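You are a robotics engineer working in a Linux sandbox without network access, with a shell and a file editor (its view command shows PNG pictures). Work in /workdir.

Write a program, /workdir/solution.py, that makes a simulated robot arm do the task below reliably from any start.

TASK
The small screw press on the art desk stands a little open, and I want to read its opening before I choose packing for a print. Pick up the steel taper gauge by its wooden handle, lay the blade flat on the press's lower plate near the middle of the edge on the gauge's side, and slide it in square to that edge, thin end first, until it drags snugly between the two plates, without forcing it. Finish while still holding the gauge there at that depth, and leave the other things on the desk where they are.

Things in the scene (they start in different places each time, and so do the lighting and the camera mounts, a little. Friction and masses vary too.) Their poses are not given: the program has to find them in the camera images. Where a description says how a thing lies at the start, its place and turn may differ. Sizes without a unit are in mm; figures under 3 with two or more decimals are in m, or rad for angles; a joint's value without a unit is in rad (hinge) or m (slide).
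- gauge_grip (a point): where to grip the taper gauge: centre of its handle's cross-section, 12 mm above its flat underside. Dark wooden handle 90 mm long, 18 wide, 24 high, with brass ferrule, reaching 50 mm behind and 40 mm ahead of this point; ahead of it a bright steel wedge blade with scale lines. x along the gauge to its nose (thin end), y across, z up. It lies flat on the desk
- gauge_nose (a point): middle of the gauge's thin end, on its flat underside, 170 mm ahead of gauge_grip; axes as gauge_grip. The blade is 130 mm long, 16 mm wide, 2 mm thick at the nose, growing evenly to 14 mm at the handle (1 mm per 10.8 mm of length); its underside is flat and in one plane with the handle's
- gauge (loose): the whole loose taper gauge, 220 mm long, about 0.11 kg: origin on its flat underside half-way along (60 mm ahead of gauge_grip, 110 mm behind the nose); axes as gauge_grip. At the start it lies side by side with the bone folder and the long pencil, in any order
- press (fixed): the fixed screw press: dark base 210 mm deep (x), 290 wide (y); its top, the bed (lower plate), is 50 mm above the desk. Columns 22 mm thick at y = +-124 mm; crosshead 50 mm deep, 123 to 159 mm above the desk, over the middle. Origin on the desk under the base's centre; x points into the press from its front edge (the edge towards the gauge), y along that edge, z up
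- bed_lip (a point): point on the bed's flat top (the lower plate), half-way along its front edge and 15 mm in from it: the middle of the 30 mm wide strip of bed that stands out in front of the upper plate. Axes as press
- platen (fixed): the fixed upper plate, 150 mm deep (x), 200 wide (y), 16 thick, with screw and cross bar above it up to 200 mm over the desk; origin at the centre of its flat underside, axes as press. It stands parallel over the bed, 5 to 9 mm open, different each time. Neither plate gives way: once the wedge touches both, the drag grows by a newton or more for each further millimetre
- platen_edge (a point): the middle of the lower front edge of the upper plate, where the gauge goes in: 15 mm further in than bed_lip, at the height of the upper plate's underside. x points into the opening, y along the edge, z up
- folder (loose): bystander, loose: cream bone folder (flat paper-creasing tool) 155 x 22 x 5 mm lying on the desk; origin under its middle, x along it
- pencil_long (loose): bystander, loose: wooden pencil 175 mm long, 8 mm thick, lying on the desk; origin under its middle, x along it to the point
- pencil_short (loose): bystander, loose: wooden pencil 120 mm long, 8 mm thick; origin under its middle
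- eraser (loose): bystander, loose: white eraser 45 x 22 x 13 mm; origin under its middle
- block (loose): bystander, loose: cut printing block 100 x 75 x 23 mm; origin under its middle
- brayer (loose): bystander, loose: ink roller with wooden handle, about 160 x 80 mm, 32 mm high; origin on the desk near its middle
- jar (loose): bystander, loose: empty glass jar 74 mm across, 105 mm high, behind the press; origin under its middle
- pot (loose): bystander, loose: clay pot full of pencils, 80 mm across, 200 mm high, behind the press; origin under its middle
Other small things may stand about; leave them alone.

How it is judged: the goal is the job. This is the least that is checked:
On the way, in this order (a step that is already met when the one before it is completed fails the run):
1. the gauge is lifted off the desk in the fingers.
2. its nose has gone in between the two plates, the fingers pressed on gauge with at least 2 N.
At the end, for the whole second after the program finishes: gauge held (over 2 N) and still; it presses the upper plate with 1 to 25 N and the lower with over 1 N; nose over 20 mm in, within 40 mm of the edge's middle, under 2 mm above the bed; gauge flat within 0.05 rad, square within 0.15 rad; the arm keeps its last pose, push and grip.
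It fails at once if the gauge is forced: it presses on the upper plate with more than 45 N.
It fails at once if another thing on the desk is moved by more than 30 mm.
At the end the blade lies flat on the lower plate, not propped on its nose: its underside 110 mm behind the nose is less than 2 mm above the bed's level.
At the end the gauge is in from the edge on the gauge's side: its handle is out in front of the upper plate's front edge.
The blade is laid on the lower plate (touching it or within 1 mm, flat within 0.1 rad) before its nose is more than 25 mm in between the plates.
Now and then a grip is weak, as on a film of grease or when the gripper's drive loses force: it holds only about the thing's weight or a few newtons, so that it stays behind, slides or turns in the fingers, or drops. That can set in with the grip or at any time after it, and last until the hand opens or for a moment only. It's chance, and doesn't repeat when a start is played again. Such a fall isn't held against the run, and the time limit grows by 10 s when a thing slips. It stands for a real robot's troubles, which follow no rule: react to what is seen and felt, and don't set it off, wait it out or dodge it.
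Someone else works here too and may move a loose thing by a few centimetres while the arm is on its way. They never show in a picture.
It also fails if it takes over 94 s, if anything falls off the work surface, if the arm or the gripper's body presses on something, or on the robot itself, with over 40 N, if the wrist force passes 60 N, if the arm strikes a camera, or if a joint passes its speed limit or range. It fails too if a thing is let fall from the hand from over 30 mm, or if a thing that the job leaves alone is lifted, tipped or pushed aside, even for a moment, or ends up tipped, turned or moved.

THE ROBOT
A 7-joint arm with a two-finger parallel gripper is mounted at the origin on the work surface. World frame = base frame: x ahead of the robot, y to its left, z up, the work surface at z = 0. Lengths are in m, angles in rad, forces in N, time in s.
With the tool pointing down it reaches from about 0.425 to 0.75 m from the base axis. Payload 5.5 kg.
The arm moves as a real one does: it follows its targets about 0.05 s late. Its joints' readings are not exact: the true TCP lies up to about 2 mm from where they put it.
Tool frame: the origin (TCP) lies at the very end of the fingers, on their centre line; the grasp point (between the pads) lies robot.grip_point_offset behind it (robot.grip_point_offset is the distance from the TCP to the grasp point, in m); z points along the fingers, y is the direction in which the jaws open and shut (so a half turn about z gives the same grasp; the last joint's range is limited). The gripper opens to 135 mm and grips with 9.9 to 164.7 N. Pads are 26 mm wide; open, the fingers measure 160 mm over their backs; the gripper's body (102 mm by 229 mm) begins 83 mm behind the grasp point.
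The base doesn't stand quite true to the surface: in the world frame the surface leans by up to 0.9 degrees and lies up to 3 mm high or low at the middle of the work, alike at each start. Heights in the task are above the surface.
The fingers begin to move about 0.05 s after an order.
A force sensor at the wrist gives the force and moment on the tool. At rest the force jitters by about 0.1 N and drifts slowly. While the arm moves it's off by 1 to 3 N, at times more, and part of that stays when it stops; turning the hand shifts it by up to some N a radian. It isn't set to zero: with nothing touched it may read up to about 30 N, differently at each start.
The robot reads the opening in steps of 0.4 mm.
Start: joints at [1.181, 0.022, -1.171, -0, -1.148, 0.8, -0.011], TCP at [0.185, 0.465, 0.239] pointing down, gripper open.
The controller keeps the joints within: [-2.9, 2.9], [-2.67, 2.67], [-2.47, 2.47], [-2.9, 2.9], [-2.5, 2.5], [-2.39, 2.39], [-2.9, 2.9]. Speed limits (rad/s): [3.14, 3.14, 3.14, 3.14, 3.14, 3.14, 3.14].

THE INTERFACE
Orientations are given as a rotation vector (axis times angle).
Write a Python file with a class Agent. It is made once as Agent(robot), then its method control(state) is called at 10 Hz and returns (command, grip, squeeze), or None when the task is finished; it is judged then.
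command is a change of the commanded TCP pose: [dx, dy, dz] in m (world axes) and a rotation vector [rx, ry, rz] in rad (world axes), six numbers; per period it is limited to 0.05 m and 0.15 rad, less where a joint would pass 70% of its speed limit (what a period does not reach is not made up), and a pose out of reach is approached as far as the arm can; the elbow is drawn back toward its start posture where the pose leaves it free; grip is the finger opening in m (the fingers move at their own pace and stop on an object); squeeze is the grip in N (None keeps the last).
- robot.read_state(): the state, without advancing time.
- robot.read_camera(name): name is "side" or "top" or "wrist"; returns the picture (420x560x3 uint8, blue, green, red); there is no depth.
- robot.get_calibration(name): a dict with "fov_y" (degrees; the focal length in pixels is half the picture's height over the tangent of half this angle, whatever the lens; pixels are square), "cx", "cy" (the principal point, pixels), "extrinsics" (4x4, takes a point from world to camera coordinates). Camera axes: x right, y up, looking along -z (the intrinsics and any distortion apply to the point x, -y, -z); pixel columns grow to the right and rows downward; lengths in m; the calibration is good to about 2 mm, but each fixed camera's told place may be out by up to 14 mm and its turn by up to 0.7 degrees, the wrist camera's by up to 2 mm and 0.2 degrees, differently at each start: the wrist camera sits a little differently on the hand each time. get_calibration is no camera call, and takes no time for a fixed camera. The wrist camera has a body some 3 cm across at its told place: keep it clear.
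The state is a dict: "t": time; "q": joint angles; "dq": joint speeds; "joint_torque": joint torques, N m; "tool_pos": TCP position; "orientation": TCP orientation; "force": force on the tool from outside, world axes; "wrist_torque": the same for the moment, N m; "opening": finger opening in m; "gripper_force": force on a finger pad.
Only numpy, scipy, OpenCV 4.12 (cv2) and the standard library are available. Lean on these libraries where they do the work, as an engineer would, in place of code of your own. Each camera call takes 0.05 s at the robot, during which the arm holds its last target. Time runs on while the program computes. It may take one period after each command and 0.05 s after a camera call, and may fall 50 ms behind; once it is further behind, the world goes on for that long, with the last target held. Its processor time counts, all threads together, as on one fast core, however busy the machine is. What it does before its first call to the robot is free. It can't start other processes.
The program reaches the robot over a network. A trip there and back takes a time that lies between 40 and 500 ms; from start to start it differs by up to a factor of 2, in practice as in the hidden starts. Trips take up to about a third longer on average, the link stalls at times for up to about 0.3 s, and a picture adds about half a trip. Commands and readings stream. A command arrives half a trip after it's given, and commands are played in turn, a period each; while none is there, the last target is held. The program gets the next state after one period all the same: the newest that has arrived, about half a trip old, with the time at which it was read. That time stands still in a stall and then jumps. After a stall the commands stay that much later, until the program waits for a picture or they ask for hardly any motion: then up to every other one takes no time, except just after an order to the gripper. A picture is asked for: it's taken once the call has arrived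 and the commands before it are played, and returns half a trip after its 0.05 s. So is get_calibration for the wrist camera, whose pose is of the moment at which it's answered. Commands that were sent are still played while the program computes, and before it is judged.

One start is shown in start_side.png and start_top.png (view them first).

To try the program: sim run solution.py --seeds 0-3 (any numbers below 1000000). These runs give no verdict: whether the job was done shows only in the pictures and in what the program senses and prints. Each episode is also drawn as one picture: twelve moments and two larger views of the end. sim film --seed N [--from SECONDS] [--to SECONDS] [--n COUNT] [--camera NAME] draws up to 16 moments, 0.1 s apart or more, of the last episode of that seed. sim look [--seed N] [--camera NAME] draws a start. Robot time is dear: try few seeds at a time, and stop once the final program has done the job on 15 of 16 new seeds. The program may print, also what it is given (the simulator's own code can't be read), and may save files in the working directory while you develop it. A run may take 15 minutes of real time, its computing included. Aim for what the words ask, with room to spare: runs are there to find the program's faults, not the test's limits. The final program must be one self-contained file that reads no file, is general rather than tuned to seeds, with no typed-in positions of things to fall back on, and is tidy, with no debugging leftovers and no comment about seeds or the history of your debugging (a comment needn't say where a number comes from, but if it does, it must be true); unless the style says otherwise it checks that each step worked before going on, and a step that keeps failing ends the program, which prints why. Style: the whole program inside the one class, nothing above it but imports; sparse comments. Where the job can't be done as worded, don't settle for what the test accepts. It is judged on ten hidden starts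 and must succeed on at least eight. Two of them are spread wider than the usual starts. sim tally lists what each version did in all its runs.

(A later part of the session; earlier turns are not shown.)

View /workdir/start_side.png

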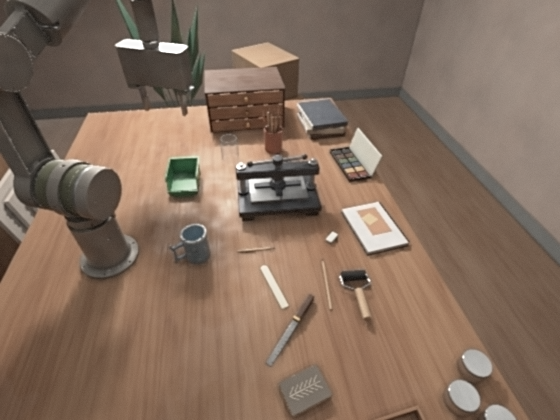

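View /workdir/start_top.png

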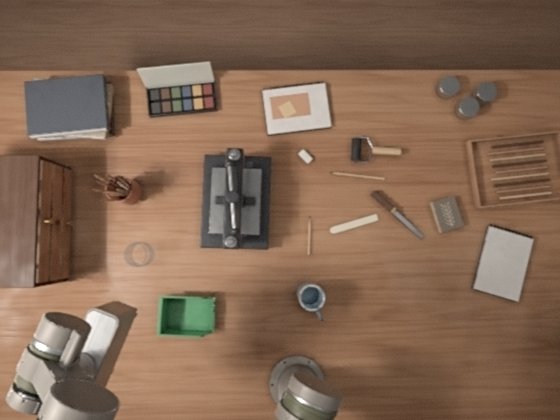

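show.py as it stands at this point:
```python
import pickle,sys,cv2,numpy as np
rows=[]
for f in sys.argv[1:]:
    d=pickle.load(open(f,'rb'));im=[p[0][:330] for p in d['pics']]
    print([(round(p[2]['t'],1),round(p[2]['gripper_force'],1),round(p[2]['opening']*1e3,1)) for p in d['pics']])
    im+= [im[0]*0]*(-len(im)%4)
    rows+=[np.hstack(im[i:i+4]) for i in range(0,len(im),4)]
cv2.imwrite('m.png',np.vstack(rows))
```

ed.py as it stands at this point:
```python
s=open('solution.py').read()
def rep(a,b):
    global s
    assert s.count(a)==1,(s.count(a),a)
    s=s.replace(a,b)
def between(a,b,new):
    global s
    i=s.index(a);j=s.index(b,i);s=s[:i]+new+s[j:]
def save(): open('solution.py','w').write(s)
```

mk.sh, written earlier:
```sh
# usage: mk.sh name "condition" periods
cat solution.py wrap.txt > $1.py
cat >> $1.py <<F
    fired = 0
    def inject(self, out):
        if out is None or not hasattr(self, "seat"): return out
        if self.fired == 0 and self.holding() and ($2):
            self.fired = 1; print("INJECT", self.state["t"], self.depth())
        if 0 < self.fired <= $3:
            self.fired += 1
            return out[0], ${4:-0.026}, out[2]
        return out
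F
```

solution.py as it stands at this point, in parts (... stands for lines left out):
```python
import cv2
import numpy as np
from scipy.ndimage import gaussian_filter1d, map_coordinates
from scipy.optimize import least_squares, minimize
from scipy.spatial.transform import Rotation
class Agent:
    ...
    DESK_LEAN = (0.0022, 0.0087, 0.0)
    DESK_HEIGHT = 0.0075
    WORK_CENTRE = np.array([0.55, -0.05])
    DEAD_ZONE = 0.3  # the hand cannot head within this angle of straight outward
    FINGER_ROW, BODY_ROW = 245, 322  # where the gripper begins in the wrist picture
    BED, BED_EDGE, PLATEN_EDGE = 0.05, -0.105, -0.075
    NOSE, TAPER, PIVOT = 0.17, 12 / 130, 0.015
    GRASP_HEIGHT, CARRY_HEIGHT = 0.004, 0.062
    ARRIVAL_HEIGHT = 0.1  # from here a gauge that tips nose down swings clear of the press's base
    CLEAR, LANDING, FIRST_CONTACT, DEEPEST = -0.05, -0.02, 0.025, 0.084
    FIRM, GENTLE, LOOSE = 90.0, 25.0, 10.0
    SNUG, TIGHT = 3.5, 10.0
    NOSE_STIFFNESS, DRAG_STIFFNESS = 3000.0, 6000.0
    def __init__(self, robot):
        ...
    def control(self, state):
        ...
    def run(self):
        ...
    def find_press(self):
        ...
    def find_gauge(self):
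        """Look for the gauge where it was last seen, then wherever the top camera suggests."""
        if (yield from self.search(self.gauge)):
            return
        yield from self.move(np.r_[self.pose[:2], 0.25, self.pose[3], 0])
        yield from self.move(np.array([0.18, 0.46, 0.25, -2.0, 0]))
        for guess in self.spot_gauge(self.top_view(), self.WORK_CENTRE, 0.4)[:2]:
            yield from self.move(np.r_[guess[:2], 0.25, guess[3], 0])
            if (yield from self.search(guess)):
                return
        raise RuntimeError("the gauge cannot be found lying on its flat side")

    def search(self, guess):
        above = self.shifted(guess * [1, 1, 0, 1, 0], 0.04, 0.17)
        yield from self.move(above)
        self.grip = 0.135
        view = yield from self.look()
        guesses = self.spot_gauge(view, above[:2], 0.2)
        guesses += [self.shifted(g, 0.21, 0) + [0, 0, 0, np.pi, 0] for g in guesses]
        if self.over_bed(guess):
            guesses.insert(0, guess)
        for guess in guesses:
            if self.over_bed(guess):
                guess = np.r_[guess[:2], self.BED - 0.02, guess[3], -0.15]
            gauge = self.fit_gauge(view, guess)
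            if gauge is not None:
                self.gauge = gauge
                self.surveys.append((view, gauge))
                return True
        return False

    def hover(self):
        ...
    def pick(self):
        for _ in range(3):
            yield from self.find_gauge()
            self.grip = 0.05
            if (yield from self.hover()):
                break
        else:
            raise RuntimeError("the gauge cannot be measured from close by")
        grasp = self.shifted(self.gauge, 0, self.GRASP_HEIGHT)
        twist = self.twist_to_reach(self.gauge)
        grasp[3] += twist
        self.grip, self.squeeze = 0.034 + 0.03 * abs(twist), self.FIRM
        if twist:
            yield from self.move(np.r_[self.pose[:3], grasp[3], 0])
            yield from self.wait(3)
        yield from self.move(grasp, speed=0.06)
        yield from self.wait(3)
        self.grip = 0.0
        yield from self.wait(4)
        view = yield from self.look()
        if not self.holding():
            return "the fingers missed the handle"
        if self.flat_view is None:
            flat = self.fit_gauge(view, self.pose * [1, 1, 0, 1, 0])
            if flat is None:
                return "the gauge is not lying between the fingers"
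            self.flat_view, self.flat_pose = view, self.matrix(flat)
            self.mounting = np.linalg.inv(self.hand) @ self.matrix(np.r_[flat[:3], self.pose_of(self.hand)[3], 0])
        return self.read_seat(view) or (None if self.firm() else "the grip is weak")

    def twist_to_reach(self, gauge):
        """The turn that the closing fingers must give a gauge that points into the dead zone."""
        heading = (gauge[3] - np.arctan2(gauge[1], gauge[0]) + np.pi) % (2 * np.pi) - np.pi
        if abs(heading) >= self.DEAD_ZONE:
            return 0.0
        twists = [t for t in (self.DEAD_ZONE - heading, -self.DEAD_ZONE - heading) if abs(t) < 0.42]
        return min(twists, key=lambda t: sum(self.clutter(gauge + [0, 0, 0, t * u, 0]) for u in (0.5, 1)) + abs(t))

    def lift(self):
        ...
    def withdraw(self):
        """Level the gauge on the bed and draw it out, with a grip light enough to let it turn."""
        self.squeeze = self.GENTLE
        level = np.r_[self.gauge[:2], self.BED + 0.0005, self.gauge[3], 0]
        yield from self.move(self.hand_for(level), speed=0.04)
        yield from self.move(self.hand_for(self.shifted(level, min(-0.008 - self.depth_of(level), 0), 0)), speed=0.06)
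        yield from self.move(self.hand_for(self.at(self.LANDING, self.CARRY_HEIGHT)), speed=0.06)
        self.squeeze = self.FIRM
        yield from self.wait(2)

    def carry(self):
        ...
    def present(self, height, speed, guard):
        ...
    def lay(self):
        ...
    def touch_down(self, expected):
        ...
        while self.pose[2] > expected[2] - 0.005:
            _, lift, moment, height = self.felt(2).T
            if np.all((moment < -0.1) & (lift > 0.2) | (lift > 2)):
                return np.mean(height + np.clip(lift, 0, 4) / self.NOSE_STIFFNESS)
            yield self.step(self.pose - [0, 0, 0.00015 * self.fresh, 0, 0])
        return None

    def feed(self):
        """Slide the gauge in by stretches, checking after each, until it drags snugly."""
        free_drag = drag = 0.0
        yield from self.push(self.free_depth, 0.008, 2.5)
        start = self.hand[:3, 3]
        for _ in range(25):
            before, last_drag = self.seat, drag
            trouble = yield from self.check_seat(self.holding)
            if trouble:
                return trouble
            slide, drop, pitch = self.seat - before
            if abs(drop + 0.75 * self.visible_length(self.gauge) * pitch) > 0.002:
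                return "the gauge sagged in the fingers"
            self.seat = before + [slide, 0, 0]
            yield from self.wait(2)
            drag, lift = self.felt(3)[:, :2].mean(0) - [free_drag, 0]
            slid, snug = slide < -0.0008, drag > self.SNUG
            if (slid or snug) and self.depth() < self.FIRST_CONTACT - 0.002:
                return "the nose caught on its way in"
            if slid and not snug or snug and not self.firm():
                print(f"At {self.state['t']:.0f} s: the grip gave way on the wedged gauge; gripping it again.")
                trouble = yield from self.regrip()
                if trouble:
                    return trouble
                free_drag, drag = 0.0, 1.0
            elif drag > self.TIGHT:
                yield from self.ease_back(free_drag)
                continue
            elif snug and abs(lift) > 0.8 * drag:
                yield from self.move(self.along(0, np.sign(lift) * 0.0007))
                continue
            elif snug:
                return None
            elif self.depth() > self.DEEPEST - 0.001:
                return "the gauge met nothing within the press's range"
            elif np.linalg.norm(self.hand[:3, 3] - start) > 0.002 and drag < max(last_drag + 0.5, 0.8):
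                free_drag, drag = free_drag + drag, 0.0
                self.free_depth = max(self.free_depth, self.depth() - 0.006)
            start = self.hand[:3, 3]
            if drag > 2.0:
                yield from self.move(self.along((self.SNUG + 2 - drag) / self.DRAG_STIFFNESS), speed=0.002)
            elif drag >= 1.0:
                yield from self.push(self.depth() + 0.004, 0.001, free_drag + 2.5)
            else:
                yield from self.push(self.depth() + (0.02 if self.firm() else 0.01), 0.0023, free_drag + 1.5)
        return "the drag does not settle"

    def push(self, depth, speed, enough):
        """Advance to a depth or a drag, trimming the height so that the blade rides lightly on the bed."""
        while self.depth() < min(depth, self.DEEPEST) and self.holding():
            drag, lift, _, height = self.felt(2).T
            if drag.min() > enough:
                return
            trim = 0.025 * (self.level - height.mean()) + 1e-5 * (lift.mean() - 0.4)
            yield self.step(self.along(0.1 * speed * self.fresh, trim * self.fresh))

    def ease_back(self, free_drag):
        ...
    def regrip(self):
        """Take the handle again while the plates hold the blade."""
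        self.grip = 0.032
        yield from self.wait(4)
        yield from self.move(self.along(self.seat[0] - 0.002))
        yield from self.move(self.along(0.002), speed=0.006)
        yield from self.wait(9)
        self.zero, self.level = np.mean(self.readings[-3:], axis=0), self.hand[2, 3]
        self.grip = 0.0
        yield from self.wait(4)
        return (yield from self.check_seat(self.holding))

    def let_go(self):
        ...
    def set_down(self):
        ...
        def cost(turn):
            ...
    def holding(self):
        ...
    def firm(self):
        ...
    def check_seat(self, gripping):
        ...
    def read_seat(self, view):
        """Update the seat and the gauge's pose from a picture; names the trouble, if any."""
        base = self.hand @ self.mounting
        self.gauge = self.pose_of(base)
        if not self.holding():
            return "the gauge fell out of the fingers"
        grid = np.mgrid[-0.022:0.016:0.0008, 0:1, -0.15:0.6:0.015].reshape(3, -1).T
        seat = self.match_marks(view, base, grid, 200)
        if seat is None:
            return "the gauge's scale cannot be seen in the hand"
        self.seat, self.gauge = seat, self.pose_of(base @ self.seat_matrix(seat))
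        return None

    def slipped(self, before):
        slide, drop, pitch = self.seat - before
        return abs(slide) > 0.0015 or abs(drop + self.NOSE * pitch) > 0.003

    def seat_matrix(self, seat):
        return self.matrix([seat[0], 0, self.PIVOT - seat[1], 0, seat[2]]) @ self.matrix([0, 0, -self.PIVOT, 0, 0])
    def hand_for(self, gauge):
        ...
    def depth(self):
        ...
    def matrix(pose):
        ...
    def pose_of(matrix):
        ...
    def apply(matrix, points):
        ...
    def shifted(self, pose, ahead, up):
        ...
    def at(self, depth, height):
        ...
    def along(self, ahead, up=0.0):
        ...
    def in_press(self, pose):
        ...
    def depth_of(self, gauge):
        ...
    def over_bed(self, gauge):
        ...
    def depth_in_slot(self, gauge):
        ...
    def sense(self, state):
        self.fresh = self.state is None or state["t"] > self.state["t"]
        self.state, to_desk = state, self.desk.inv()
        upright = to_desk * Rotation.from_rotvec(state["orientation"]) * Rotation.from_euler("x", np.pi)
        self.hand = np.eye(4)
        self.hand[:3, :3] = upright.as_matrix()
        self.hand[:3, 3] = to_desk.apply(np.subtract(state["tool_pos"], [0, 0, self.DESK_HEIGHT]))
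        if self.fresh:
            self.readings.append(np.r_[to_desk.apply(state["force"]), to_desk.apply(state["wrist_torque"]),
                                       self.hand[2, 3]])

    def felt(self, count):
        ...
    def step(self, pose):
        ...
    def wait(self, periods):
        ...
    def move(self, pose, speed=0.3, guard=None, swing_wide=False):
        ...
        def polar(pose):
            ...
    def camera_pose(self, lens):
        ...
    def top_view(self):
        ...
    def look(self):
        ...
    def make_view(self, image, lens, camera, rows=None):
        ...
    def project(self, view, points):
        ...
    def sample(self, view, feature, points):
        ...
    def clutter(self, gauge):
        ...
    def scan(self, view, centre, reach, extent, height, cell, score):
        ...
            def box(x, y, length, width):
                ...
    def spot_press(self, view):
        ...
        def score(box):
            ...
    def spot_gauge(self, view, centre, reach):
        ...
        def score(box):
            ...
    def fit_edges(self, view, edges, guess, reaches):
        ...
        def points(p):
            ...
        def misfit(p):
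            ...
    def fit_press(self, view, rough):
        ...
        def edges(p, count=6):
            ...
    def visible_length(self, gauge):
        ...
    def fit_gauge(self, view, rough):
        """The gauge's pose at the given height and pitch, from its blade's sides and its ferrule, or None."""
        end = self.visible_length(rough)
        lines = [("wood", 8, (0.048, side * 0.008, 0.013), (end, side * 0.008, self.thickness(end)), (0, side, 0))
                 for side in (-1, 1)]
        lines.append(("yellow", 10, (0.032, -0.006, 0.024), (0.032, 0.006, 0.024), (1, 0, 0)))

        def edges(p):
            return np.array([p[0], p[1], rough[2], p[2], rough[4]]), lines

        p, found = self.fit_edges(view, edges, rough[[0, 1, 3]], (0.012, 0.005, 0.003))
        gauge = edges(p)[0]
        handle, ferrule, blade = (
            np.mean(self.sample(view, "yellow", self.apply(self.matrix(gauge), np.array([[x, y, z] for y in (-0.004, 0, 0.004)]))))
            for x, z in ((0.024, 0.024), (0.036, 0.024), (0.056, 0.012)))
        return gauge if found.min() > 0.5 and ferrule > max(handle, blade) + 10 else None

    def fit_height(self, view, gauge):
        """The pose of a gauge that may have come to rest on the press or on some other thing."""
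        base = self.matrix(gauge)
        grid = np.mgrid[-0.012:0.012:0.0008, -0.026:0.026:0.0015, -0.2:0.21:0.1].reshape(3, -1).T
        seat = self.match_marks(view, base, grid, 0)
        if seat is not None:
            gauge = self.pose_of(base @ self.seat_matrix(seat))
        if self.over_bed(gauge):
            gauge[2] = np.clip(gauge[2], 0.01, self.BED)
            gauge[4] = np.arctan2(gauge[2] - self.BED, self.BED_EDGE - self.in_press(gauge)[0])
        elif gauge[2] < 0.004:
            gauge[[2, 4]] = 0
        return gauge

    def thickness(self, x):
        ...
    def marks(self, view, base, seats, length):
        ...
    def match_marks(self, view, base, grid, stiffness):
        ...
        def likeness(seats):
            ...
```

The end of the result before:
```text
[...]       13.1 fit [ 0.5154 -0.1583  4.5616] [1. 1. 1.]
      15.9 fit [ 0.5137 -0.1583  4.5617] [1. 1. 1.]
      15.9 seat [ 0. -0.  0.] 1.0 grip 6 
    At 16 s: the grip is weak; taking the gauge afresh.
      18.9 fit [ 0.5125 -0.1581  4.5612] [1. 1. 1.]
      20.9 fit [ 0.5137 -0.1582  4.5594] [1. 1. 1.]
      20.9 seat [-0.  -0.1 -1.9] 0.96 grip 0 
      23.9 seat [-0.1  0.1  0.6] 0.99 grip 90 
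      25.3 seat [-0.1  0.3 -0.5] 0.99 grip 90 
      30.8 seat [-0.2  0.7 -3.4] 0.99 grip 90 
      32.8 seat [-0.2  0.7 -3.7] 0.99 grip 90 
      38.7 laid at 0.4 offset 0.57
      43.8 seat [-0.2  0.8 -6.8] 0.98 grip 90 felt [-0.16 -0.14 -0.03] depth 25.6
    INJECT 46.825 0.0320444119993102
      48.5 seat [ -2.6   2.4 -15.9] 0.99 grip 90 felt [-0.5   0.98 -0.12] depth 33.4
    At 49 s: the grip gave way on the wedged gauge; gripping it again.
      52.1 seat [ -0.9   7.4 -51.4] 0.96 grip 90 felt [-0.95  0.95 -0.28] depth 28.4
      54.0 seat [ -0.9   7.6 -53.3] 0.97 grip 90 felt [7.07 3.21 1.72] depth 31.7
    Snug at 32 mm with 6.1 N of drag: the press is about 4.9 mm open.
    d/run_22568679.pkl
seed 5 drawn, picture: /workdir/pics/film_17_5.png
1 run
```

```bash
cd /workdir; cat > show.py <<'E'
import pickle,sys,cv2,numpy as np
im=[]
for a in sys.argv[1:]:
    f,ts=a.split(':');d=pickle.load(open(f,'rb'))
    for t in ts.split(','):
        p=min(d['pics'],key=lambda p:abs(p[2]['t']-float(t)));i=p[0][:330].copy();cv2.putText(i,'%.1f'%p[2]['t'],(5,20),0,.6,(0,255,255));im.append(i)
im+=[im[0]*0]*(-len(im)%3)
cv2.imwrite('m.png',np.vstack([np.hstack(im[i:i+3]) for i in range(0,len(im),3)]))
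E
python3 show.py d/run_22559822.pkl:20.5,31.3,33.3 d/run_22564433.pkl:44,47.2,56.5 d/run_22568679.pkl:48.5,52.1,54
```

View /workdir/m.png

View /workdir/pics/film_16_4.png

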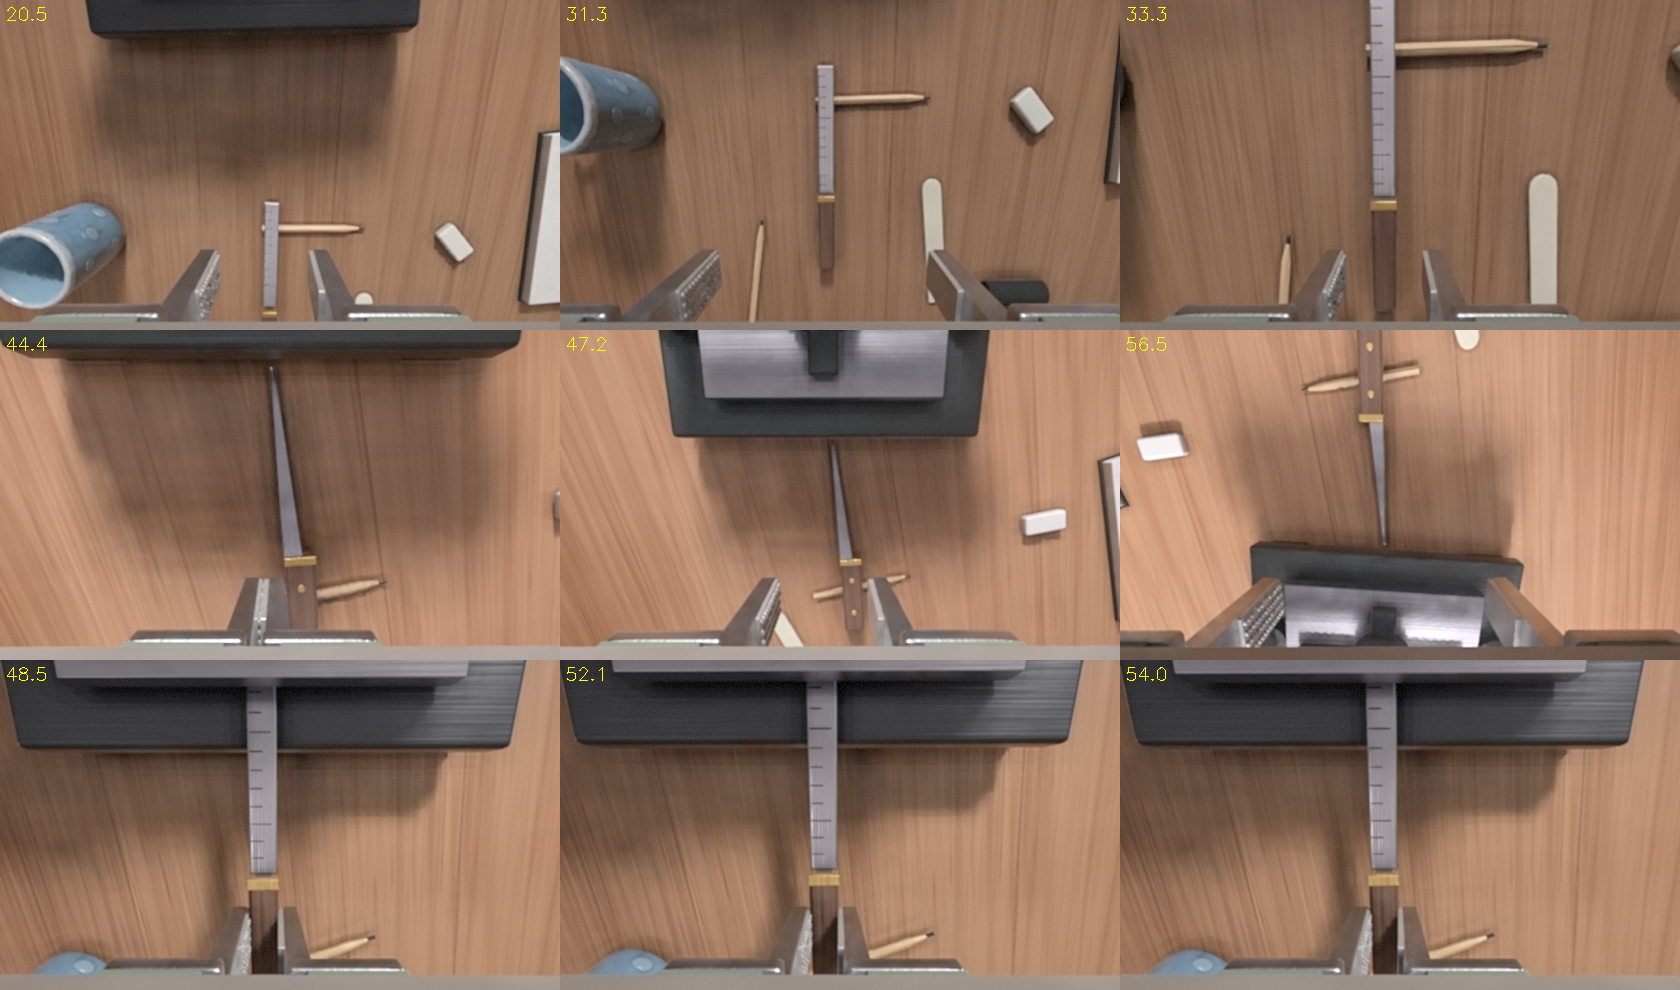

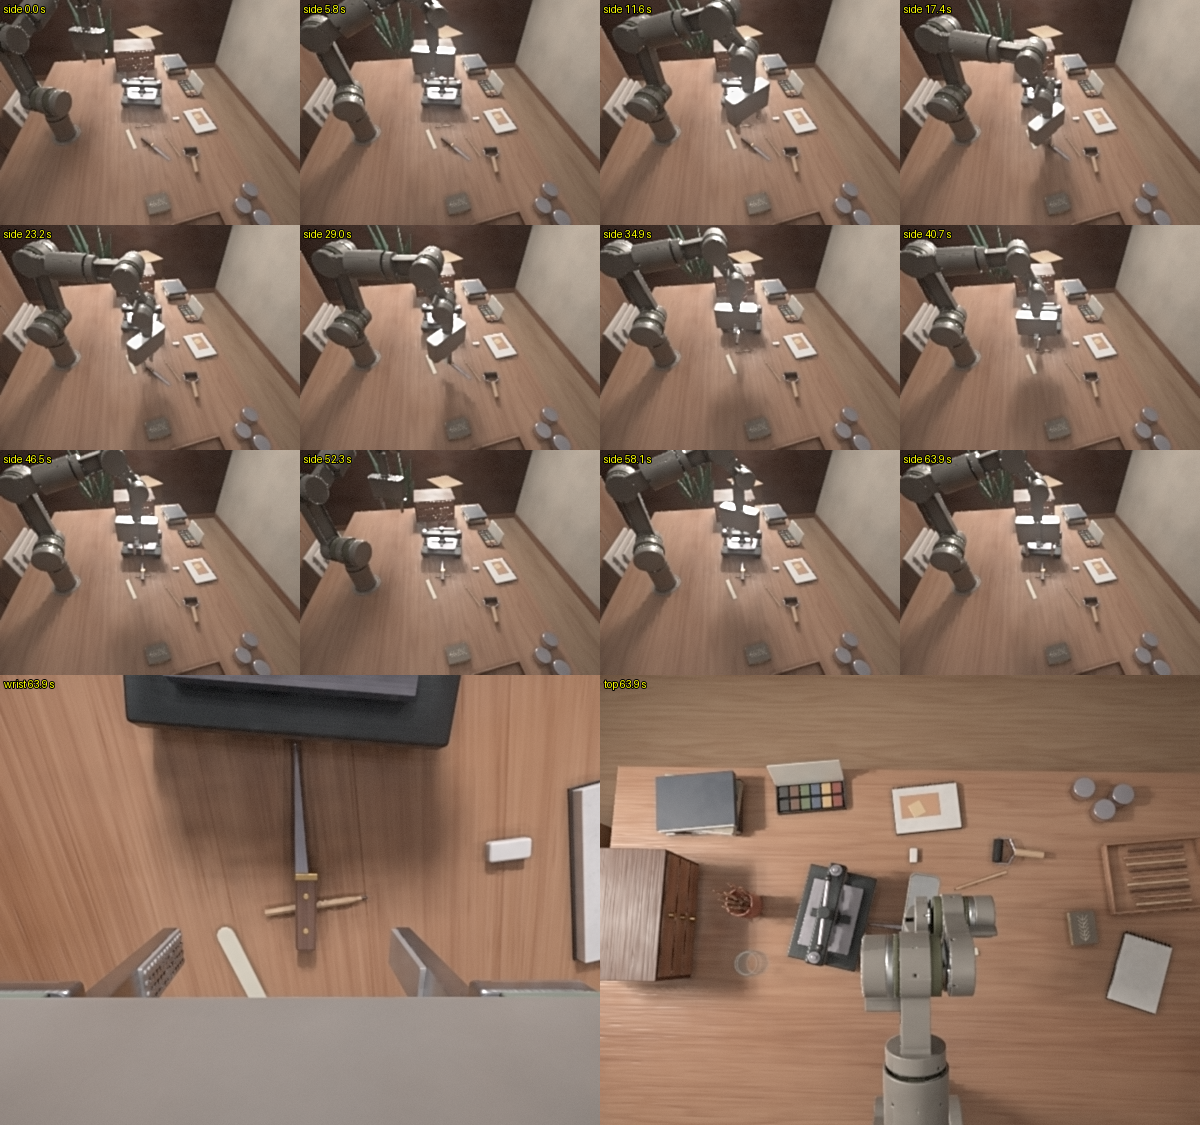

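```bash
cd /workdir; python3 - <<'E'
from ed import *
rep('''        if (yield from self.search(self.gauge)):
            return
''','''        for ahead in (0.04, -0.08):
            if (yield from self.search(self.gauge, ahead)):
                return
''')
rep("self.search(guess))","self.search(guess, 0.04))")
rep('''    def search(self, guess):
        above = self.shifted(guess * [1, 1, 0, 1, 0], 0.04, 0.17)
''','''    def search(self, guess, ahead):
        above = self.shifted(guess * [1, 1, 0, 1, 0], ahead, 0.17)
''')
between("        yield from self.wait(3)\n        self.grip = 0.0\n","    def twist_to_reach",'''        view = yield from self.close_fingers()
        if not self.holding():
            return "the fingers missed the handle"
        if self.flat_view is None:
            flat = self.fit_gauge(view, self.pose * [1, 1, 0, 1, 0])
            if flat is None:
                return "the gauge is not lying between the fingers"
            self.flat_view, self.flat_pose = view, self.matrix(flat)
            self.mounting = np.linalg.inv(self.hand) @ self.matrix(np.r_[flat[:3], self.pose_of(self.hand)[3], 0])
        return self.read_seat(view) or (None if self.firm() else "the grip is weak")

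    def close_fingers(self):
        """Grip, opening and gripping again if the force is not reached; gives the picture taken after."""
        opening = self.grip
        for _ in range(3):
            self.grip = opening
            yield from self.wait(4)
            self.grip = 0.0
            yield from self.wait(4)
            view = yield from self.look()
            if self.firm() or not self.holding():
                break
            print(f"At {self.state['t']:.0f} s: the fingers closed with only {self.state['gripper_force']:.0f} N.")
        return view

''')
rep('''            slide, drop, pitch = self.seat - before
            if abs(drop + 0.75 * self.visible_length(self.gauge) * pitch) > 0.002:
                return "the gauge sagged in the fingers"
            self.seat = before + [slide, 0, 0]
''','''            slide = self.seat[0] - before[0]
''')
rep('''            before, last_drag = self.seat, drag
            trouble = yield from self.check_seat(self.holding)
''','''            before, last_drag = self.seat, drag
            trouble = self.read_slide((yield from self.look()))
''')
rep('''        yield from self.wait(9)
        self.zero, self.level = np.mean(self.readings[-3:], axis=0), self.hand[2, 3]
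        self.grip = 0.0
        yield from self.wait(4)
        return (yield from self.check_seat(self.holding))
''','''        yield from self.wait(9)
        self.zero = np.mean(self.readings[-3:], axis=0)
        return self.read_slide((yield from self.close_fingers()))
''')
rep('''        base = self.hand @ self.mounting
        self.gauge = self.pose_of(base)
''','''        base = self.last_held @ self.mounting
        self.gauge = self.pose_of(base)
''')
rep('''    def slipped(self, before):''','''    def read_slide(self, view):
        """As read_seat, between the plates: too little of the scale shows to trust more than the slide."""
        before = self.seat
        trouble = self.read_seat(view)
        slide, drop, pitch = self.seat - before
        if trouble or max(abs(drop), abs(drop + 0.75 * self.visible_length(self.gauge) * pitch)) > 0.0022:
            return trouble or "the gauge sagged in the fingers"
        self.seat = before + [slide, 0, 0]
        return None

    def slipped(self, before):''')
rep('''        if self.fresh:
            self.readings''','''        if self.holding():
            self.last_held = self.hand
        if self.fresh:
            self.readings''')
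between("        handle, ferrule, blade = (","    def fit_height",'''        spots = np.array([[(x, y, z) for y in (-0.004, 0, 0.004)] for x, z in ((0.024, 0.024), (0.036, 0.024), (0.056, 0.012))])
        handle, ferrule, blade = self.sample(view, "yellow", self.apply(self.matrix(gauge), spots)).mean(1)
        return gauge if found.min() > 0.5 and ferrule > np.fmax(handle, blade) + 10 else None

''')
save()
E
bash mk.sh fc "hasattr(self,'level') and self.level and self.depth()>0.030" 14; bash mk.sh fb "hasattr(self,'level') and self.level and self.depth()>0.008" 14
cat solution.py wrap.txt > fd.py; cat >> fd.py <<'E'
    TIGHT = 4.0
    def ease_back(self, f):
        self.TIGHT = 10.0; print("EASE"); yield from super().ease_back(f)
        self.fake = True
    def firm(self):
        if getattr(self, "fake", False) and self.felt(1)[0, 0] > 3.5: return False
        return super().firm()
    def regrip(self):
        self.fake = False
        return (yield from super().regrip())
E
sim run fc.py --seeds 6; sim run fb.py --seeds 7; sim run fd.py --seeds 14
```

```text
seed 6: ran (89.13 s, 1.28 s of it while the program computed)
  peaks (forces smoothed over 0.04 s; joint_speed as a share of its limit): {'wrist_N': 13.02, 'joint_speed': 0.29}
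  printed:
      5.6 fit [0.5606 0.1964 1.5154 0.0029 0.0746] [0.9 1.  1.  1.  1.  1. ]
      8.2 fit [ 0.4792 -0.2936  0.1483] [1. 1. 1.]
      10.2 fit [ 0.4795 -0.2937  0.1484] [1. 1. 1.]
      13.2 fit [ 0.4797 -0.2951  0.1522] [1. 1. 1.]
      13.2 seat [-0.  -0.   0.2] 1.0 grip 90 
      14.6 seat [-0.   0.1 -0.2] 1.0 grip 90 
      18.0 seat [ 0.  -0.1  0.8] 1.0 grip 90 
      20.1 seat [ 0.  -0.   0.3] 1.0 grip 90 
      26.0 laid at 0.23 offset 0.48
      31.2 seat [ 0.  -0.  -0.4] 0.99 grip 90 felt [ 0.16 -0.   -0.02] depth 25.6
    INJECT 33.4333 0.030201835149344894
    At 35 s: the gauge fell out of the fingers; taking the gauge afresh.
      37.9 fit [ 0.5494 -0.0419  1.5324] [1. 1. 1.]
      39.8 fit [ 0.5476 -0.0456  1.5156] [1. 1. 1.]
      39.8 seat [  -4.7   18.9 -127.9] 0.91 grip 0 felt [ 0.25  0.66 -0.04] depth 6.0
      44.0 seat [ 0.3 -1.4 14.6] 0.99 grip 90 felt [0.22 0.45 0.43] depth -4.1
      47.5 seat [ 0.5 -1.4  0.5] 0.99 grip 90 felt [ 0.11 -0.93  0.01] depth -20.0
      48.9 seat [ 0.5 -1.4  0.7] 0.99 grip 90 felt [-0.04 -0.86 -0.02] depth -20.0
      55.1 laid at 0.52 offset 0.51
      60.2 seat [ 0.5 -2.   6.9] 0.99 grip 90 felt [-0.    0.2   0.01] depth 25.6
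      70.4 seat [ 0.5 -1.6  0.5] 0.99 grip 90 felt [-0.01  0.3  -0.01] depth 45.7
      79.1 seat [  0.5  -0.9 -14.3] 0.99 grip 90 felt [ 6.42 -6.07  1.62] depth 63.1
      80.4 seat [  0.5  -0.5 -23. ] 0.99 grip 90 felt [ 2.34 -1.02  0.48] depth 63.1
      82.5 seat [ 0.5 -1.7 -1.5] 0.99 grip 90 felt [ 8.44 -6.31  1.93] depth 65.2
      83.8 seat [ 0.5 -1.6 -2.1] 0.99 grip 90 felt [ 6.75 -6.34  1.56] depth 65.2
      85.1 seat [ 0.5 -1.6 -2.4] 0.99 grip 90 felt [5.73 0.41 1.1 ] depth 65.2
      87.1 seat [  0.4  -1.1 -13.4] 0.99 grip 90 felt [11.19 -1.35  2.37] depth 67.2
    Snug at 67 mm with 11.2 N of drag: the press is about 8.2 mm open.
    d/run_22580513.pkl
seed 6 drawn, picture: /workdir/pics/film_18_6.png
1 run
seed 7: ran (64.44 s, 1.31 s of it while the program computed)
  peaks (forces smoothed over 0.04 s; joint_speed as a share of its limit): {'wrist_N': 22.59, 'joint_speed': 0.28}
  printed:
      5.7 fit [0.4605 0.2964 1.4405 0.004  0.07  ] [1. 1. 1. 1. 1. 1.]
      8.6 fit [ 0.5513 -0.3301  1.5112] [1. 1. 1.]
      10.5 fit [ 0.5514 -0.3298  1.5076] [1. 1. 1.]
      13.5 fit [ 0.5535 -0.33    1.5186] [1. 1. 1.]
      13.5 seat [-0.  -0.2  1.8] 1.0 grip 90 
      14.9 seat [-0.  -0.2  1.8] 1.0 grip 90 
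      19.4 seat [-0.  -0.3  2.2] 0.99 grip 90 
      21.5 seat [-0.  -0.5  3.4] 0.99 grip 90 
      27.8 laid at 0.19 offset 0.45
    INJECT 29.55 0.008000002913213497
    At 31 s: the gauge fell out of the fingers; taking the gauge afresh.
      34.0 fit [0.4288 0.0507 1.4506] [1. 1. 1.]
      35.8 fit [0.4278 0.049  1.4414] [1. 1. 1.]
      35.8 seat [  -5.    18.4 -113.8] 0.91 grip 0 felt [-0.13  1.15 -0.02] depth -2.4
      39.8 seat [-0.7 -1.3 15.7] 0.99 grip 90 felt [0.44 7.68 0.1 ] depth -10.5
      43.3 seat [ -0.5  -1.5 -15.8] 0.99 grip 90 felt [-0.13 -0.34  0.03] depth -20.0
      44.6 seat [ -0.5  -1.8 -13.2] 0.99 grip 90 felt [-0.23 -0.27 -0.03] depth -20.0
      50.8 laid at 0.26 offset 0.56
      55.9 seat [ -0.5  -1.4 -18.3] 0.99 grip 90 felt [-0.13  0.67 -0.04] depth 25.6
      62.4 seat [ -0.5  -0.9 -23.8] 0.97 grip 90 felt [5.54 3.27 1.36] depth 37.8
    Snug at 38 mm with 5.5 N of drag: the press is about 5.5 mm open.
    d/run_22585242.pkl
seed 7 drawn, picture: /workdir/pics/film_19_7.png
1 run
seed 14: ran (71.93 s, 1.15 s of it while the program computed)
  peaks (forces smoothed over 0.04 s; joint_speed as a share of its limit): {'wrist_N': 13.36, 'joint_speed': 0.41}
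  printed:
      5.2 fit [0.5499 0.1693 1.7553 0.0034 0.0734] [0.9 1.  1.  1.  1.  1. ]
      8.0 fit [ 0.5689 -0.3435  2.816 ] [1. 1. 1.]
      9.9 fit [ 0.5691 -0.3435  2.8146] [1. 1. 1.]
      12.8 fit [ 0.5698 -0.3414  2.8219] [1. 1. 1.]
      12.8 seat [-0. -0. -0.] 1.0 grip 90 
      14.2 seat [-0.   0.1 -0.5] 1.0 grip 90 
      17.6 seat [-0.1  0.3 -1.8] 1.0 grip 90 
      19.7 seat [-0.1  0.4 -2.4] 1.0 grip 90 
      26.1 laid at 0.3 offset 0.54
      31.4 seat [-0.1  0.7 -6.1] 0.99 grip 90 felt [0.27 0.52 0.  ] depth 25.6
      41.4 seat [-0.  -0.4  6.8] 0.99 grip 90 felt [-0.06  0.17  0.  ] depth 45.6
      51.5 seat [ 0.  -0.7  8.3] 0.99 grip 90 felt [ 1.27 -1.75  0.28] depth 65.7
      54.6 seat [-0.1 -0.4  5.8] 0.99 grip 90 felt [ 6.57 -5.13  1.57] depth 67.7
    EASE
      63.6 seat [-0.1 -0.4  6.9] 0.99 grip 90 felt [ 6.14 -4.4   1.43] depth 67.6
    At 64 s: the grip gave way on the wedged gauge; gripping it again.
      67.7 seat [0.3 0.1 6. ] 0.99 grip 90 felt [0.07 0.11 0.05] depth 67.6
      69.9 seat [0.3 0.2 3.4] 0.98 grip 90 felt [5.89 3.45 1.46] depth 69.1
    Snug at 69 mm with 6.0 N of drag: the press is about 8.4 mm open.
    d/run_22591181.pkl
seed 14 drawn, picture: /workdir/pics/film_20_14.png
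1 run
```

```bash
cd /workdir; python3 - <<'E'
from ed import *
rep("self.grip, self.squeeze = 0.034 + 0.03 * abs(twist), self.FIRM","self.grip = 0.034 + 0.03 * abs(twist)\n        self.squeeze = self.GENTLE if self.over_bed(self.gauge) else self.FIRM")
rep("        self.squeeze = self.GENTLE\n        level","        level")
rep("0.025 * (self.level - height.mean()) + 1e-5 * (lift.mean() - 0.4)","0.015 * (self.level - height.mean()) + 1e-5 * (lift.mean() - 1.1)")
between("    def feed(self):","    def push(self",'''    def feed(self):
        """Slide the gauge in by stretches, checking after each, until it drags snugly."""
        free_drag = drag = 0.0
        start = self.hand[:3, 3]
        yield from self.push(self.free_depth, 0.008, 2.5)
        for _ in range(25):
            before, last_drag = self.seat, drag
            trouble = self.read_slide((yield from self.look()))
            if trouble:
                return trouble
            yield from self.wait(2)
            drag, lift = self.felt(3)[:, :2].mean(0) - [free_drag, 0]
            travel, start = (self.hand[:3, 3] - start) @ self.matrix(self.press)[:3, 0], self.hand[:3, 3]
            slid, snug = self.seat[0] < before[0] - 0.0008, drag > self.SNUG
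            if (slid or snug) and self.depth() < self.FIRST_CONTACT - 0.002:
                return "the nose caught on its way in"
            if slid and not snug or snug and not self.firm():
                print(f"At {self.state['t']:.0f} s: the grip gave way on the wedged gauge; gripping it again.")
                trouble = yield from self.regrip()
                if trouble:
                    return trouble
                free_drag = drag = 0.0
                yield from self.creep(free_drag)
            elif drag > self.TIGHT:
                yield from self.move(self.along(-0.006), speed=0.01)
                yield from self.wait(8)
                yield from self.creep(free_drag)
            elif snug and abs(lift) > 0.9 * drag:
                # The hand bears the blade against one plate, so it may not be pressing the other.
                yield from self.move(self.along(0, np.sign(lift) * 0.0006))
            elif snug:
                return None
            elif self.depth() > self.DEEPEST - 0.001:
                return "the gauge met nothing within the press's range"
            elif drag < 1.0 or travel > 0.003 and drag < last_drag + 0.5:
                free_drag, drag = free_drag + drag, 0.0
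                self.free_depth = max(self.free_depth, self.depth() - 0.008)
                yield from self.push(self.depth() + (0.02 if self.firm() else 0.01), 0.0023, free_drag + 1.5)
            elif drag < 2.0:
                yield from self.creep(free_drag)
            else:
                yield from self.move(self.along((self.SNUG + 2 - drag) / self.DRAG_STIFFNESS), speed=0.002)
        return "the drag does not settle"

    def creep(self, free_drag):
        yield from self.push(self.depth() + 0.007, 0.001, free_drag + 2.5)

''')
between("    def ease_back(self","    def regrip(self","")
save()
E
cat > mu.py <<'E'
import pickle,glob,numpy as np
for f in sorted(glob.glob('d/run_225*')):
    d=pickle.load(open(f,'rb'));pr=d['press'];c,s=np.cos(pr[3]),np.sin(pr[3]);R=np.array([[c,s,0],[-s,c,0],[0,0,1]]);W=[];L=d['log']
    for a,l in zip(L,L[1:]):
        if l[4] is None: continue
        w=l[1]-l[4];F=R@w[:3];M=R@w[3:6];x=(R@(l[3][:3]-[pr[0],pr[1],0]))[0]*1e3+245;v=(R@(l[3][:3]-a[3][:3]))[0]
        if -14<x<24 and v>3e-4 and l[0]['gripper_force']>80 and abs(F[0])<2.5: W.append((-F[0],F[2],M[1]))
    W=np.array(W)
    if len(W)>10 and (W[:,1]>1.2).sum()>5:
        k=W[:,1]>1.2;print(f,k.sum(),W[k].mean(0).round(2),W[~k].mean(0).round(2),'mu~%.2f'%np.polyfit(W[:,1],W[:,0],1)[0], 'mu(M)~%.2f'%((W[k,2].mean()/W[k,1].mean()+.16)/.265))
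E
python3 mu.py; cat solution.py wrap.txt > dev.py; sim run dev.py --seeds 15-20 | grep -v " fit "
```

```text
d/run_22521723.pkl 23 [ 0.64  2.47 -0.24] [ 0.36  0.61 -0.06] mu~0.18 mu(M)~0.23
d/run_22523041.pkl 39 [ 0.39  1.57 -0.14] [-0.02  0.48 -0.04] mu~0.31 mu(M)~0.27
d/run_22542816.pkl 13 [ 0.14  1.35 -0.15] [-0.12  0.39 -0.07] mu~0.21 mu(M)~0.18
d/run_22544449.pkl 12 [ 0.48  2.66 -0.26] [-0.12 -0.18 -0.02] mu~0.21 mu(M)~0.23
d/run_22580513.pkl 7 [ 0.48  1.5  -0.17] [ 0.24  0.2  -0.04] mu~0.06 mu(M)~0.17
seed 15: ran (85.0 s, 1.44 s of it while the program computed)
  peaks (forces smoothed over 0.04 s; joint_speed as a share of its limit): {'wrist_N': 6.88, 'joint_speed': 0.4}
  printed:
      14.4 seat [ 0.   0.  -0.1] 1.0 grip 90 
      15.6 seat [-0.1  0.8 -7.4] 0.98 grip 90 
      20.6 seat [ -0.1   1.5 -11.8] 0.98 grip 90 
      22.4 seat [ -0.1   1.5 -11.4] 0.98 grip 90 
      28.2 laid at 0.48 offset 0.51
      33.1 seat [-0.   0.2  0.5] 0.97 grip 90 felt [-0.5   0.72 -0.11] depth 25.6
      43.2 seat [ 0.2 -1.7 20.6] 0.97 grip 90 felt [-0.55  1.06 -0.2 ] depth 45.7
    At 43 s: the gauge sagged in the fingers; taking the gauge afresh.
      47.2 seat [  3.7 -12.9  83.1] 0.92 grip 0 felt [-0.36  0.55  0.03] depth 45.2
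      50.2 seat [-1.2  0.2  4.9] 0.97 grip 25 felt [1.09 3.64 0.29] depth 45.9
      53.5 seat [-1.4  2.2 -9.8] 0.97 grip 90 felt [-0.51 -0.22  0.05] depth -20.0
      54.7 seat [-1.3  2.1 -9.6] 0.97 grip 90 felt [-0.52 -0.05 -0.  ] depth -20.0
      60.3 laid at 0.95 offset 0.57
      65.2 seat [-1.2  0.3  9.2] 0.97 grip 90 felt [ 0.11  0.17 -0.05] depth 25.6
      75.0 seat [-1.2  0.  11.4] 0.97 grip 90 felt [-0.03 -0.21 -0.05] depth 45.7
      83.2 seat [-1.2  0.1  8.6] 0.96 grip 90 felt [ 4.52 -3.64  0.99] depth 62.1
    Snug at 62 mm with 4.7 N of drag: the press is about 7.7 mm open.
    d/run_22601641.pkl
seed 16: ran (60.71 s, 0.88 s of it while the program computed)
  peaks (forces smoothed over 0.04 s; joint_speed as a share of its limit): {'wrist_N': 11.44, 'joint_speed': 0.41}; upsets: ['gauge was moved 20 mm at 6.4 s']
  printed:
    At 13 s: the fingers closed with only 5 N.
      14.9 seat [-0.   0.  -0.2] 1.0 grip 90 
      16.3 seat [-0.   0.  -0.4] 1.0 grip 90 
      19.7 seat [-0.1 -0.4  3.6] 0.99 grip 90 
      21.7 seat [-0.  -0.6  4.7] 0.99 grip 90 
      28.4 laid at -0.27 offset 0.51
      33.7 seat [-0.1 -0.4  1.2] 0.99 grip 90 felt [ 0.26  0.74 -0.07] depth 25.6
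      43.7 seat [-0.1 -0.5  0.3] 0.99 grip 90 felt [ 0.54  1.98 -0.11] depth 45.6
      53.8 seat [-0.1 -0.3 -1.9] 0.99 grip 90 felt [ 0.52  3.26 -0.07] depth 65.6
      58.6 seat [ -0.1   0.2 -16.4] 0.99 grip 90 felt [10.1   6.63  2.52] depth 74.1
    Snug at 74 mm with 10.1 N of drag: the press is about 8.8 mm open.
    d/run_22599841.pkl
seed 17: ran (52.08 s, 0.89 s of it while the program computed)
  peaks (forces smoothed over 0.04 s; joint_speed as a share of its limit): {'wrist_N': 8.21, 'joint_speed': 0.42}
  printed:
      15.2 seat [ 0.  -0.   0.1] 1.0 grip 90 
      16.6 seat [ 0.  -0.1  1.2] 1.0 grip 90 
      22.1 seat [-0.1  0.8 -6.6] 0.99 grip 90 
      23.9 seat [-0.1  0.7 -5.1] 0.99 grip 90 
      30.2 laid at 0.13 offset 0.53
      35.4 seat [ 0.   0.1 -0.3] 0.98 grip 90 felt [ 0.65  1.41 -0.01] depth 25.6
      45.4 seat [ 0.  -0.  -0.3] 0.98 grip 90 felt [ 0.11  0.46 -0.06] depth 45.7
      50.1 seat [-0.1 -0.  -3.9] 0.99 grip 90 felt [ 6.84 -2.85  1.58] depth 53.9
    Snug at 54 mm with 6.9 N of drag: the press is about 7.0 mm open.
    d/run_22599022.pkl
seed 18: ran (53.57 s, 0.98 s of it while the program computed)
  peaks (forces smoothed over 0.04 s; joint_speed as a share of its limit): {'wrist_N': 8.85, 'joint_speed': 0.27}; upsets: ['gauge was moved 35 mm at 7.4 s']
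  printed:
      13.2 seat [-0.  -0.   0.2] 1.0 grip 90 
      14.5 seat [ 0.  -0.1  0.9] 1.0 grip 90 
      17.8 seat [ 0.   0.4 -2.1] 0.99 grip 90 
      19.7 seat [ 0.   0.3 -1.6] 0.99 grip 90 
      25.8 laid at 0.15 offset 0.53
      30.8 seat [ 0.1 -0.2  1.1] 0.99 grip 90 felt [ 0.02  0.51 -0.11] depth 25.6
      40.6 seat [ 0.   0.1 -1.5] 0.99 grip 90 felt [-0.28  0.47 -0.08] depth 45.7
      49.8 seat [ 0.  -0.5  8.2] 0.99 grip 90 felt [ 3.17 -1.58  0.51] depth 64.0
      51.6 seat [-0.  0.  0.] 0.99 grip 90 felt [ 7.19 -3.51  1.55] depth 64.7
    Snug at 65 mm with 7.2 N of drag: the press is about 8.0 mm open.
    d/run_22599382.pkl
seed 19: ran (57.65 s, 0.79 s of it while the program computed)
  peaks (forces smoothed over 0.04 s; joint_speed as a share of its limit): {'wrist_N': 8.53, 'joint_speed': 0.41}
  printed:
      16.1 seat [ 0.   0.  -0.4] 1.0 grip 90 
      17.4 seat [ 0.  -0.1  0.5] 1.0 grip 90 
      23.5 seat [-0.   0.9 -8.4] 0.98 grip 90 
      25.4 seat [-0.   0.8 -8.6] 0.99 grip 90 
      30.9 laid at 0.82 offset 0.59
      36.0 seat [ -0.    0.9 -10.2] 0.99 grip 90 felt [ 0.82  0.7  -0.12] depth 25.6
      45.7 seat [ 0.  -0.   1.6] 0.99 grip 90 felt [ 0.5   0.04 -0.03] depth 45.6
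      55.7 seat [ 0.  -0.   2.1] 0.98 grip 90 felt [ 5.61 -3.05  1.07] depth 65.7
    Snug at 66 mm with 5.6 N of drag: the press is about 8.1 mm open.
    d/run_22603177.pkl
seed 20: ran (43.18 s, 0.78 s of it while the program computed)
  peaks (forces smoothed over 0.04 s; joint_speed as a share of its limit): {'wrist_N': 10.64, 'joint_speed': 0.42}; upsets: ['gauge was moved 26 mm at 7.5 s']
  printed:
      14.6 seat [-0.  0.  0.] 1.0 grip 90 
      15.8 seat [ 0.  -0.1  1.3] 0.99 grip 90 
      21.4 seat [ -0.2   2.2 -13.5] 0.96 grip 90 
      23.1 seat [ -0.1   1.8 -10.1] 0.96 grip 90 
      29.4 laid at 0.15 offset 0.46
      34.5 seat [ -0.2   2.1 -16.3] 0.98 grip 90 felt [ 0.44  0.69 -0.11] depth 25.6
      41.3 seat [ -0.2   1.9 -13.1] 0.98 grip 90 felt [ 5.53 -0.55  1.27] depth 38.7
    Snug at 39 mm with 5.5 N of drag: the press is about 5.6 mm open.
    d/run_22602555.pkl
seed 15 drawn, picture: /workdir/pics/film_26_15.png
seed 16 drawn, picture: /workdir/pics/film_26_16.png
seed 17 drawn, picture: /workdir/pics/film_26_17.png
seed 18 drawn, picture: /workdir/pics/film_26_18.png
seed 19 drawn, picture: /workdir/pics/film_26_19.png
seed 20 drawn, picture: /workdir/pics/film_26_20.png
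6 run
```

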